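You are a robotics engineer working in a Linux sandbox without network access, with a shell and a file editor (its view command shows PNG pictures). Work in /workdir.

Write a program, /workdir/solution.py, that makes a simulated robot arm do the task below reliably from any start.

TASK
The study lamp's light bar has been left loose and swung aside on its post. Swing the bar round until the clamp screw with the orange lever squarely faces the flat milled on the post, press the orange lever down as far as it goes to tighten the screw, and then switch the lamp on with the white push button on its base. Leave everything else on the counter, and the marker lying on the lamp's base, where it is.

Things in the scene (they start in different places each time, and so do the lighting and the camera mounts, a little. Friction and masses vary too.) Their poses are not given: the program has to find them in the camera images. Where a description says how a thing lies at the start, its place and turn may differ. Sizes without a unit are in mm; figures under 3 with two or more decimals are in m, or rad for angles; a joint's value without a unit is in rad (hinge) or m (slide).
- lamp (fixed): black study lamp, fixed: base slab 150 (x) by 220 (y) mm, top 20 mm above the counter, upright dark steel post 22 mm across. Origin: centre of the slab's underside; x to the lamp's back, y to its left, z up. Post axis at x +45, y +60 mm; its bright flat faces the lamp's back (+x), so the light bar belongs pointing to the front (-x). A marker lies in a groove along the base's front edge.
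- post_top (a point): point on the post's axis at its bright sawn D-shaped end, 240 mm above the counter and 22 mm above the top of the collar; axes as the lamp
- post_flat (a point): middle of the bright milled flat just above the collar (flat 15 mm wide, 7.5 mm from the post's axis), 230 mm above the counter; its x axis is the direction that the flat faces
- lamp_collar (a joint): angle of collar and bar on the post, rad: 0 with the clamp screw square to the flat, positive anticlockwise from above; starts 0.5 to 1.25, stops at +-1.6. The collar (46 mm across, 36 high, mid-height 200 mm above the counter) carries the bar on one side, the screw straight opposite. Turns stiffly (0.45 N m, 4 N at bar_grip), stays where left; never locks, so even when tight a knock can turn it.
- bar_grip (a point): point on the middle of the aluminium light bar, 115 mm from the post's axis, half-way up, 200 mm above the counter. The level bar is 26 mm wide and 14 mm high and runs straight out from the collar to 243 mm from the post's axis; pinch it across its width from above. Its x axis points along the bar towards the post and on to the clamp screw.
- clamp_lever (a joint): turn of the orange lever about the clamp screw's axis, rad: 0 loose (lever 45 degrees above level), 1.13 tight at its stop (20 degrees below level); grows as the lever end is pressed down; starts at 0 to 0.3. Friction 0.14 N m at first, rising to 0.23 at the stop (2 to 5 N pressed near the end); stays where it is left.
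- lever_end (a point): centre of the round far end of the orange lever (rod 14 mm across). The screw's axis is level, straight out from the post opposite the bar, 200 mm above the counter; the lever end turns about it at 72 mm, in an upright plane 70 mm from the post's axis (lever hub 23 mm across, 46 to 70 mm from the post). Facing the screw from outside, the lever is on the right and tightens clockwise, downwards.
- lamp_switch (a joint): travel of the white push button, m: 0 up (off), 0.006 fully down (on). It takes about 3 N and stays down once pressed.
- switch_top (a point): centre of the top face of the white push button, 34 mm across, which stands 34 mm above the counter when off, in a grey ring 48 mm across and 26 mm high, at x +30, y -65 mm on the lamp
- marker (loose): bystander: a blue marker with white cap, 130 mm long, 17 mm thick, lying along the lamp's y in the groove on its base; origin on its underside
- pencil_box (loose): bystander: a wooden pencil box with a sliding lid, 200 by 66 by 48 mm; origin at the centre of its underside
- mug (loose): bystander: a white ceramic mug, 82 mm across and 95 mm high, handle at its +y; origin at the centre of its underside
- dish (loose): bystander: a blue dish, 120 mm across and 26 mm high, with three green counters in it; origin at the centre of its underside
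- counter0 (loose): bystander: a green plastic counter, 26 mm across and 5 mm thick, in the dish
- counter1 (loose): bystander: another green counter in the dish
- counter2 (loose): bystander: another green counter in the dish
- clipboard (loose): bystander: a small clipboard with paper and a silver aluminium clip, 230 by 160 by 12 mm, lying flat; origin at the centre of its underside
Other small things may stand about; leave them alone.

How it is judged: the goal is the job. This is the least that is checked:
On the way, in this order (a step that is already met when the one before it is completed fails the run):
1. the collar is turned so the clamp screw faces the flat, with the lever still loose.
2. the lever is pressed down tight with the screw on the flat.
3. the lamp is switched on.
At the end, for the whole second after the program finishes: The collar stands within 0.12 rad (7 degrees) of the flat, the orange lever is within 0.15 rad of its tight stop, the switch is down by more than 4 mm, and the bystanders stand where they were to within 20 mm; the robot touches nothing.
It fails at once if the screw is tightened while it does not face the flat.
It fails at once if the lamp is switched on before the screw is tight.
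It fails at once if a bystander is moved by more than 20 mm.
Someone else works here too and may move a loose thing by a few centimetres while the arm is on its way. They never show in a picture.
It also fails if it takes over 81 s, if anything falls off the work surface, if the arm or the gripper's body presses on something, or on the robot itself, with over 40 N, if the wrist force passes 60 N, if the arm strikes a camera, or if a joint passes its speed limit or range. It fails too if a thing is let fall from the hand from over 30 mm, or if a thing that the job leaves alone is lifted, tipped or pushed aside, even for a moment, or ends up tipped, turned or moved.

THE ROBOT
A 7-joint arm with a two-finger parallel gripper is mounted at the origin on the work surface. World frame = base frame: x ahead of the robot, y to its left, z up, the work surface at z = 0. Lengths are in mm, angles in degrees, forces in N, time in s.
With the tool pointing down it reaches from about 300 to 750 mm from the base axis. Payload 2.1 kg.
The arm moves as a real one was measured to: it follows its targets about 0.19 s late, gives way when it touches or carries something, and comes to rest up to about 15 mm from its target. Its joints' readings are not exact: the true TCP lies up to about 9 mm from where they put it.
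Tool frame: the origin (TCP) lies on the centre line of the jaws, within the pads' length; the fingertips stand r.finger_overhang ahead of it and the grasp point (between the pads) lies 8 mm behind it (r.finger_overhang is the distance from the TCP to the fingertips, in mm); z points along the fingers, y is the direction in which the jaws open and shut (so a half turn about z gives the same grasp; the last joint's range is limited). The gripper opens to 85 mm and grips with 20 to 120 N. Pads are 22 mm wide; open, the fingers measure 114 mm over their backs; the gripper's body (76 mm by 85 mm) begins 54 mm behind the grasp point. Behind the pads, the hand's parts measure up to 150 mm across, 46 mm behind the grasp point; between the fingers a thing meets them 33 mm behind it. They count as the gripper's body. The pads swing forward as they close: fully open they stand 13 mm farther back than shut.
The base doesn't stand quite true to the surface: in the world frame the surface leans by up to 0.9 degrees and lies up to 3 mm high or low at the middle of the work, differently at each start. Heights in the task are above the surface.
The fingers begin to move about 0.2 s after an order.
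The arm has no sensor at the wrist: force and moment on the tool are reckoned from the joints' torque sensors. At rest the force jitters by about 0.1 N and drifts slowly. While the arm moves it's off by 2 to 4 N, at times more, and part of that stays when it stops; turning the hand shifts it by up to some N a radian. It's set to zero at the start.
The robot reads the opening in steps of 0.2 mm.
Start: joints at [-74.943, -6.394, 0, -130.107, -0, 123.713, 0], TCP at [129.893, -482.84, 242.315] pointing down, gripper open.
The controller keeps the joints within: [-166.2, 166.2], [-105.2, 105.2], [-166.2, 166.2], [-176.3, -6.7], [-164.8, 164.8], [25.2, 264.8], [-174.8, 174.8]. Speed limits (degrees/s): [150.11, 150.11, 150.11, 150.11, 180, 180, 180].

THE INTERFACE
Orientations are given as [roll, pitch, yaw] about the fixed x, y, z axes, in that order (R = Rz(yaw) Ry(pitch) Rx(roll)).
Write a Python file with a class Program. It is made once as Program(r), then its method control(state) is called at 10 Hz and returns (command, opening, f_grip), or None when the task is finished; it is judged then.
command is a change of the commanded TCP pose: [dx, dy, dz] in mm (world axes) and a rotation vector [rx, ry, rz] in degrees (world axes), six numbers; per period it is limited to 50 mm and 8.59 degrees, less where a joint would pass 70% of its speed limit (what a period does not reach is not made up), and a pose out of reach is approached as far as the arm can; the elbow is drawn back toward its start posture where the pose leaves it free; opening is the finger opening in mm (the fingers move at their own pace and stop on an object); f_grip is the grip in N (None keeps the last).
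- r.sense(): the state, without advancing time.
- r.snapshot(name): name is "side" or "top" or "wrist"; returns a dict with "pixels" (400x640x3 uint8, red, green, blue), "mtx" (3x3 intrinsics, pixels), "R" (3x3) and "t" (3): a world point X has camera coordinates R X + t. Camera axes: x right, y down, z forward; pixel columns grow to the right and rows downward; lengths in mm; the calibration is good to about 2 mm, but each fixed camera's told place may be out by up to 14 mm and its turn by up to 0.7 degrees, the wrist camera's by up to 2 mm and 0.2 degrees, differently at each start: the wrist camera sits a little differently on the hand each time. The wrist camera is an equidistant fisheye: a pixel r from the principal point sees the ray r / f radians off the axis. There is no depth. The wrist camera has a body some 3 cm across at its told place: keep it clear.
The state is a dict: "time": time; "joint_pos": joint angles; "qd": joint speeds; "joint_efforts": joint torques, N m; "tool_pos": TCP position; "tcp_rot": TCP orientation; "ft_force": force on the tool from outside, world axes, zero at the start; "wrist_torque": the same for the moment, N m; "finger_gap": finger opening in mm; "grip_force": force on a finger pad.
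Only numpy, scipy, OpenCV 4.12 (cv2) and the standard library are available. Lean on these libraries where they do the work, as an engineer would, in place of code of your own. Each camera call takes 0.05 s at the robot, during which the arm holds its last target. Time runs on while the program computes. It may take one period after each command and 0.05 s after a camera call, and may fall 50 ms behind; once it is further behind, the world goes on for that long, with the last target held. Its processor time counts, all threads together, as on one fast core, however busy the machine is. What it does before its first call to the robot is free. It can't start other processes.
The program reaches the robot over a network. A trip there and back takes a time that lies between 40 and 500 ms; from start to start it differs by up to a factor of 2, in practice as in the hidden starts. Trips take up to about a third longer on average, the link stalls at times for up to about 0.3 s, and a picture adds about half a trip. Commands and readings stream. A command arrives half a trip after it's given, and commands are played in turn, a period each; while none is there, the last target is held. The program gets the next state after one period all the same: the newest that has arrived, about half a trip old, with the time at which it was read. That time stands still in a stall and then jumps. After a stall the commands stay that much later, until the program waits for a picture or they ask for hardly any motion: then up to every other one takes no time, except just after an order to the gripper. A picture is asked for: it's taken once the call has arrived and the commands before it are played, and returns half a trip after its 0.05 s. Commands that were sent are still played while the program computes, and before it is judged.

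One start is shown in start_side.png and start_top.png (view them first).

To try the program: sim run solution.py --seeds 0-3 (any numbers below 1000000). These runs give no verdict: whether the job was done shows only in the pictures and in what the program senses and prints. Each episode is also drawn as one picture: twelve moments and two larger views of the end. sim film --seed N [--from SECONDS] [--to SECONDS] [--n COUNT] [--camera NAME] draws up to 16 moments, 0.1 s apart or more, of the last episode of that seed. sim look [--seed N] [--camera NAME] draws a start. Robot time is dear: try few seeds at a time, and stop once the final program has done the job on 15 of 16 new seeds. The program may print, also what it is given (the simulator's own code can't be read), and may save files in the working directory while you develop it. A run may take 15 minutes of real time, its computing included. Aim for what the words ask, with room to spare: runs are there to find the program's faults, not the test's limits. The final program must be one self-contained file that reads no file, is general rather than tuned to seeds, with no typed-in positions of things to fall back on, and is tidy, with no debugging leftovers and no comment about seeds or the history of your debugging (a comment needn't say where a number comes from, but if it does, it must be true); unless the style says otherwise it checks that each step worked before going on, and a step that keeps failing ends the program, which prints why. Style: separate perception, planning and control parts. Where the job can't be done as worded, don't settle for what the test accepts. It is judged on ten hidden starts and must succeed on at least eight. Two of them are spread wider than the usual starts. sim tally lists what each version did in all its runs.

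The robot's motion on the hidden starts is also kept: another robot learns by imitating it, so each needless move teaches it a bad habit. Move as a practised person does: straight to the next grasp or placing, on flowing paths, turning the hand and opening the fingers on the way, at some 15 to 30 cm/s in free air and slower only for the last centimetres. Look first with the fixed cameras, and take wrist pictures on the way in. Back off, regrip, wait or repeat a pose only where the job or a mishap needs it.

View /workdir/start_side.png

View /workdir/start_top.png

```bash
cd /workdir; ls -la; sim --help; sim run --help; sim look --help; sim film --help; nproc; python3 -c "import cv2,scipy,numpy;print(cv2.__version__,scipy.__version__,numpy.__version__)"; python3 -c "import matplotlib"
```

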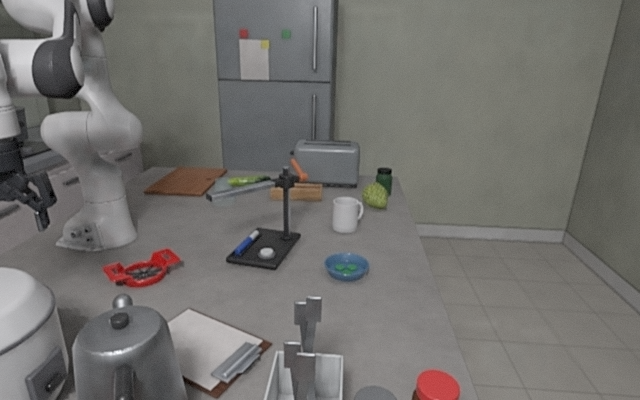

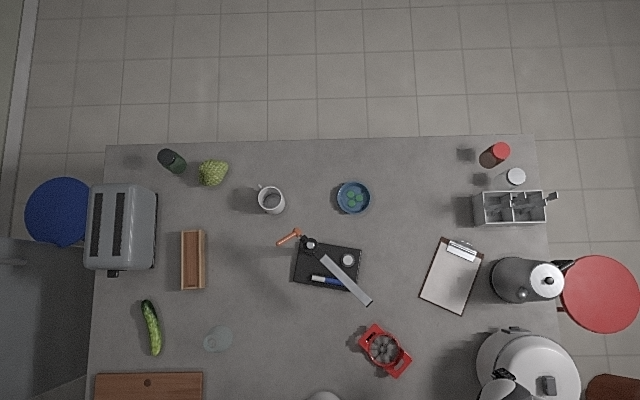

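```text
total 688
drwxr-xr-x  3 agent agent   4096 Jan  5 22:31 .
drwxr-xr-x 23 root  root    4096 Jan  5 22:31 ..
drwxr-xr-x  2 agent agent   4096 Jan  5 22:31 pics
-rw-r--r--  1 agent agent 339041 Jan  1  1970 start_side.png
-rw-r--r--  1 agent agent 348997 Jan  1  1970 start_top.png
usage: sim [-h] {run,look,film,tally} ...

positional arguments:
  {run,look,film,tally}

options:
  -h, --help            show this help message and exit
usage: sim run [-h] [--seeds SEEDS] [--film] program

positional arguments:
  program

options:
  -h, --help     show this help message and exit
  --seeds SEEDS
  --film
usage: sim look [-h] [--seed SEED] [--camera CAMERA]

options:
  -h, --help       show this help message and exit
  --seed SEED
  --camera CAMERA
usage: sim film [-h] [--seed SEED] [--from START] [--to STOP] [--n N]
                [--camera CAMERA]

options:
  -h, --help       show this help message and exit
  --seed SEED
  --from START
  --to STOP
  --n N
  --camera CAMERA
4
4.12.0 1.16.1 2.3.5
Traceback (most recent call last):
  File "<string>", line 1, in <module>
    import matplotlib
ModuleNotFoundError: No module named 'matplotlib'
```

```bash
cd /workdir; ls -la pics; sim tally; sim look --seed 1; sim look --seed 1 --camera wrist; sim look --seed 2 --camera top; ls pics
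```

```text
total 8
drwxr-xr-x 2 agent agent 4096 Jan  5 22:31 .
drwxr-xr-x 3 agent agent 4096 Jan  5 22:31 ..
no runs yet
picture: /workdir/pics/look_1.png
picture: /workdir/pics/look_2.png
picture: /workdir/pics/look_3.png
look_1.png
look_2.png
look_3.png
```

View /workdir/pics/look_1.png

View /workdir/pics/look_2.png

View /workdir/pics/look_3.png

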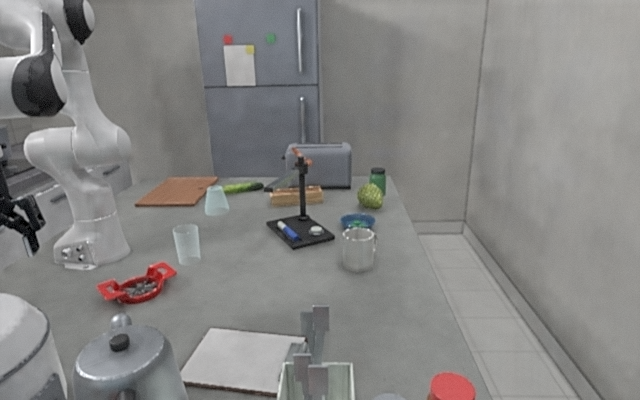

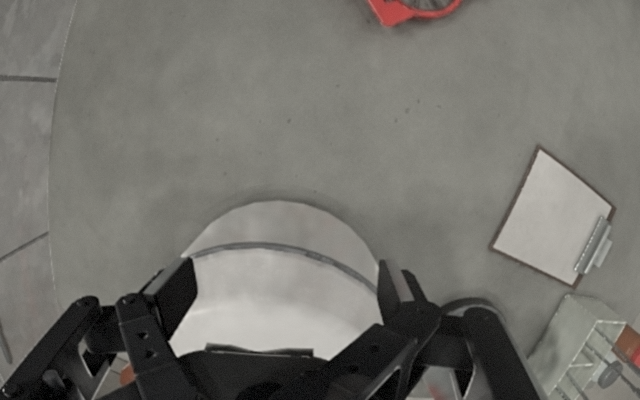

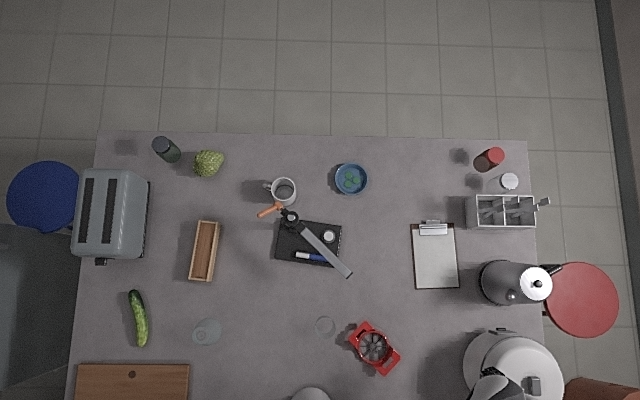

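```bash
cd /workdir; mkdir -p dev/looks dev/data; for s in $(seq 0 23); do for c in top side; do p=$(sim look --seed $s --camera $c | awk '{print $2}'); mv $p dev/looks/${c}_$s.png; done; done
cat > dev/mont.py <<'E'
import cv2,numpy as np
for c,(x0,x1,y0,y1) in dict(top=(220,420,170,340),side=(190,410,120,300)).items():
    ims=[cv2.resize(cv2.imread(f'dev/looks/{c}_{s}.png')[y0:y1,x0:x1],None,fx=1.6,fy=1.6,interpolation=cv2.INTER_CUBIC) for s in range(24)]
    cv2.imwrite(f'dev/m_{c}.png',np.vstack([np.hstack(ims[i:i+6]) for i in range(0,24,6)]))
E
python3 dev/mont.py
cat > dev/probe0.py <<'E'
import pickle,time,numpy as np
class Program:
    def __init__(s,r):
        s.r=r
        print(r.finger_overhang, [a for a in dir(r) if not a.startswith('_')])
        st=r.sense(); print(st)
        d={n:r.snapshot(n) for n in('top','side','wrist')}
        for n in d: print(n,{k:v for k,v in d[n].items() if k!='pixels'}, -np.array(d[n]['R']).T@d[n]['t'])
        d['state']=st
        print(r.sense()['time'])
        pickle.dump(d,open('/workdir/dev/data/p0_%d.pkl'%(int(d['top']['pixels'].sum())),'wb'))
    def control(s,st):
        print(st['time'])
        return None
E
sim run dev/probe0.py --seeds 0-1; ls dev/data
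```

View /workdir/dev/m_top.png

View /workdir/dev/m_side.png

```text
seed 0: ran (2.44 s)
  peaks (forces smoothed over 0.04 s; joint_speed as a share of its limit): {'wrist_N': 0.09, 'joint_speed': 0.0}
  printed:
    11.0 ['PlanningError', 'finger_overhang', 'sense', 'snapshot']
    {'time': 0.0, 'joint_pos': array([-7.49431306e+01, -6.28329133e+00,  4.79770945e-04, -1.30131755e+02,
           -2.00936604e-06,  1.23721977e+02,  4.85009250e-04]), 'qd': array([-0.20455218, -0.07331396, -0.16295319, -0.01366456,  0.09809739,
            0.30068114,  0.01634886]), 'joint_efforts': array([ -0.09727136, -26.74390544,  -0.1659711 ,  23.21291997,
             0.66497918,   2.47897398,   0.07895142]), 'tool_pos': array([ 129.81342635, -482.53827776,  241.1673424 ]), 'tcp_rot': array([ 1.79999945e+02,  1.26486538e-01, -7.49431377e+01]), 'ft_force': array([0., 0., 0.]), 'wrist_torque': array([-0.00224233, -0.00145042, -0.00337282]), 'grip_force': 0.0, 'finger_gap': 85.491}
    top {'mtx': array([[370.387454  ,   0.        , 316.69616067],
           [  0.        , 370.387454  , 208.2899212 ],
           [  0.        ,   0.        ,   1.        ]]), 'R': array([[-0.01299238, -0.99988994, -0.00716225],
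           [-0.98551665,  0.01401616, -0.16899845],
           [ 0.16908024,  0.00486283, -0.98559029]]), 't': array([-6.28082126e-01,  6.67867568e+02,  1.19602385e+03])} [ 455.96245182  -15.80500809 1291.65358502]
    side {'mtx': array([[408.45913439,   0.        , 318.45126365],
           [  0.        , 408.45913439, 199.9673274 ],
           [  0.        ,   0.        ,   1.        ]]), 'R': array([[ 0.9988582 ,  0.04759276,  0.00415004],
           [ 0.01875044, -0.31065835, -0.95033668],
           [-0.0439399 ,  0.9493294 , -0.31119603]]), 't': array([-645.87897771,  140.98266818, 1228.16062983])} [  696.46328688 -1091.3923879    518.86014003]
    wrist {'mtx': array([[323.87794632,   0.        , 324.0824416 ],
           [  0.        , 323.87794632, 205.71499066],
           [  0.        ,   0.        ,   1.        ]]), 'R': array([[ 9.65442547e-01,  2.60615540e-01,  4.78787079e-04],
           [ 2.50535099e-01, -9.28602736e-01,  2.73731846e-01],
           [ 7.17833758e-02, -2.64152418e-01, -9.61805930e-01]]), 't': array([ -16.40269445, -516.68261099,  239.68638723])} [ 128.07749014 -412.20435028  371.97212697]
    1.0333
    1.0333
seed 1: ran (2.27 s)
  peaks (forces smoothed over 0.04 s; joint_speed as a share of its limit): {'wrist_N': 0.05, 'joint_speed': 0.0}
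  printed:
    11.0 ['PlanningError', 'finger_overhang', 'sense', 'snapshot']
    {'time': 0.0, 'joint_pos': array([-7.49428307e+01, -6.28400344e+00,  5.68769634e-05, -1.30132349e+02,
            8.85495257e-05,  1.23722757e+02, -1.23251908e-04]), 'qd': array([-0.16944611, -0.02192677,  0.21324029,  0.15836878,  0.11708097,
            0.14971487,  0.05050066]), 'joint_efforts': array([  0.29130295, -26.83596801,   0.28077698,  23.22576394,
             0.7146294 ,   2.48679387,   0.07802223]), 'tool_pos': array([ 129.81288249, -482.53894901,  241.17005079]), 'tcp_rot': array([-1.79999932e+02,  1.25588724e-01, -7.49427001e+01]), 'ft_force': array([0., 0., 0.]), 'wrist_torque': array([ 0.00332833, -0.00761508,  0.002253  ]), 'grip_force': 0.0, 'finger_gap': 85.491}
    top {'mtx': array([[370.387454  ,   0.        , 316.69616067],
           [  0.        , 370.387454  , 208.2899212 ],
           [  0.        ,   0.        ,   1.        ]]), 'R': array([[-0.0197084 , -0.99976957, -0.00850752],
           [-0.98589708,  0.02084792, -0.16604914],
           [ 0.16618824,  0.00511497, -0.98608078]]), 't': array([  29.51329299,  654.85169509, 1214.03212405])} [ 444.44017121    9.64445152 1306.12238861]
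    side {'mtx': array([[408.45913439,   0.        , 318.45126365],
           [  0.        , 408.45913439, 199.9673274 ],
           [  0.        ,   0.        ,   1.        ]]), 'R': array([[ 0.99856263,  0.03341791, -0.04190372],
           [-0.02810113, -0.33931831, -0.94025178],
           [-0.04563995,  0.94007783, -0.33789151]]), 't': array([-643.31128681,  164.01285771, 1223.54840583])} [  702.83824265 -1073.0800442    540.68285902]
    wrist {'mtx': array([[323.87794632,   0.        , 324.0824416 ],
           [  0.        , 323.87794632, 205.71499066],
           [  0.        ,   0.        ,   1.        ]]), 'R': array([[ 9.65442543e-01,  2.60615555e-01,  4.78683950e-04],
           [ 2.50534306e-01, -9.28599652e-01,  2.73743033e-01],
           [ 7.17861983e-02, -2.64163243e-01, -9.61802746e-01]]), 't': array([ -16.40059484, -516.68478489,  239.68727799])} [ 128.07485749 -412.20249244  371.97859317]
    0.875
    0.875
2 run
p0_82720143.pkl
p0_83660214.pkl
```

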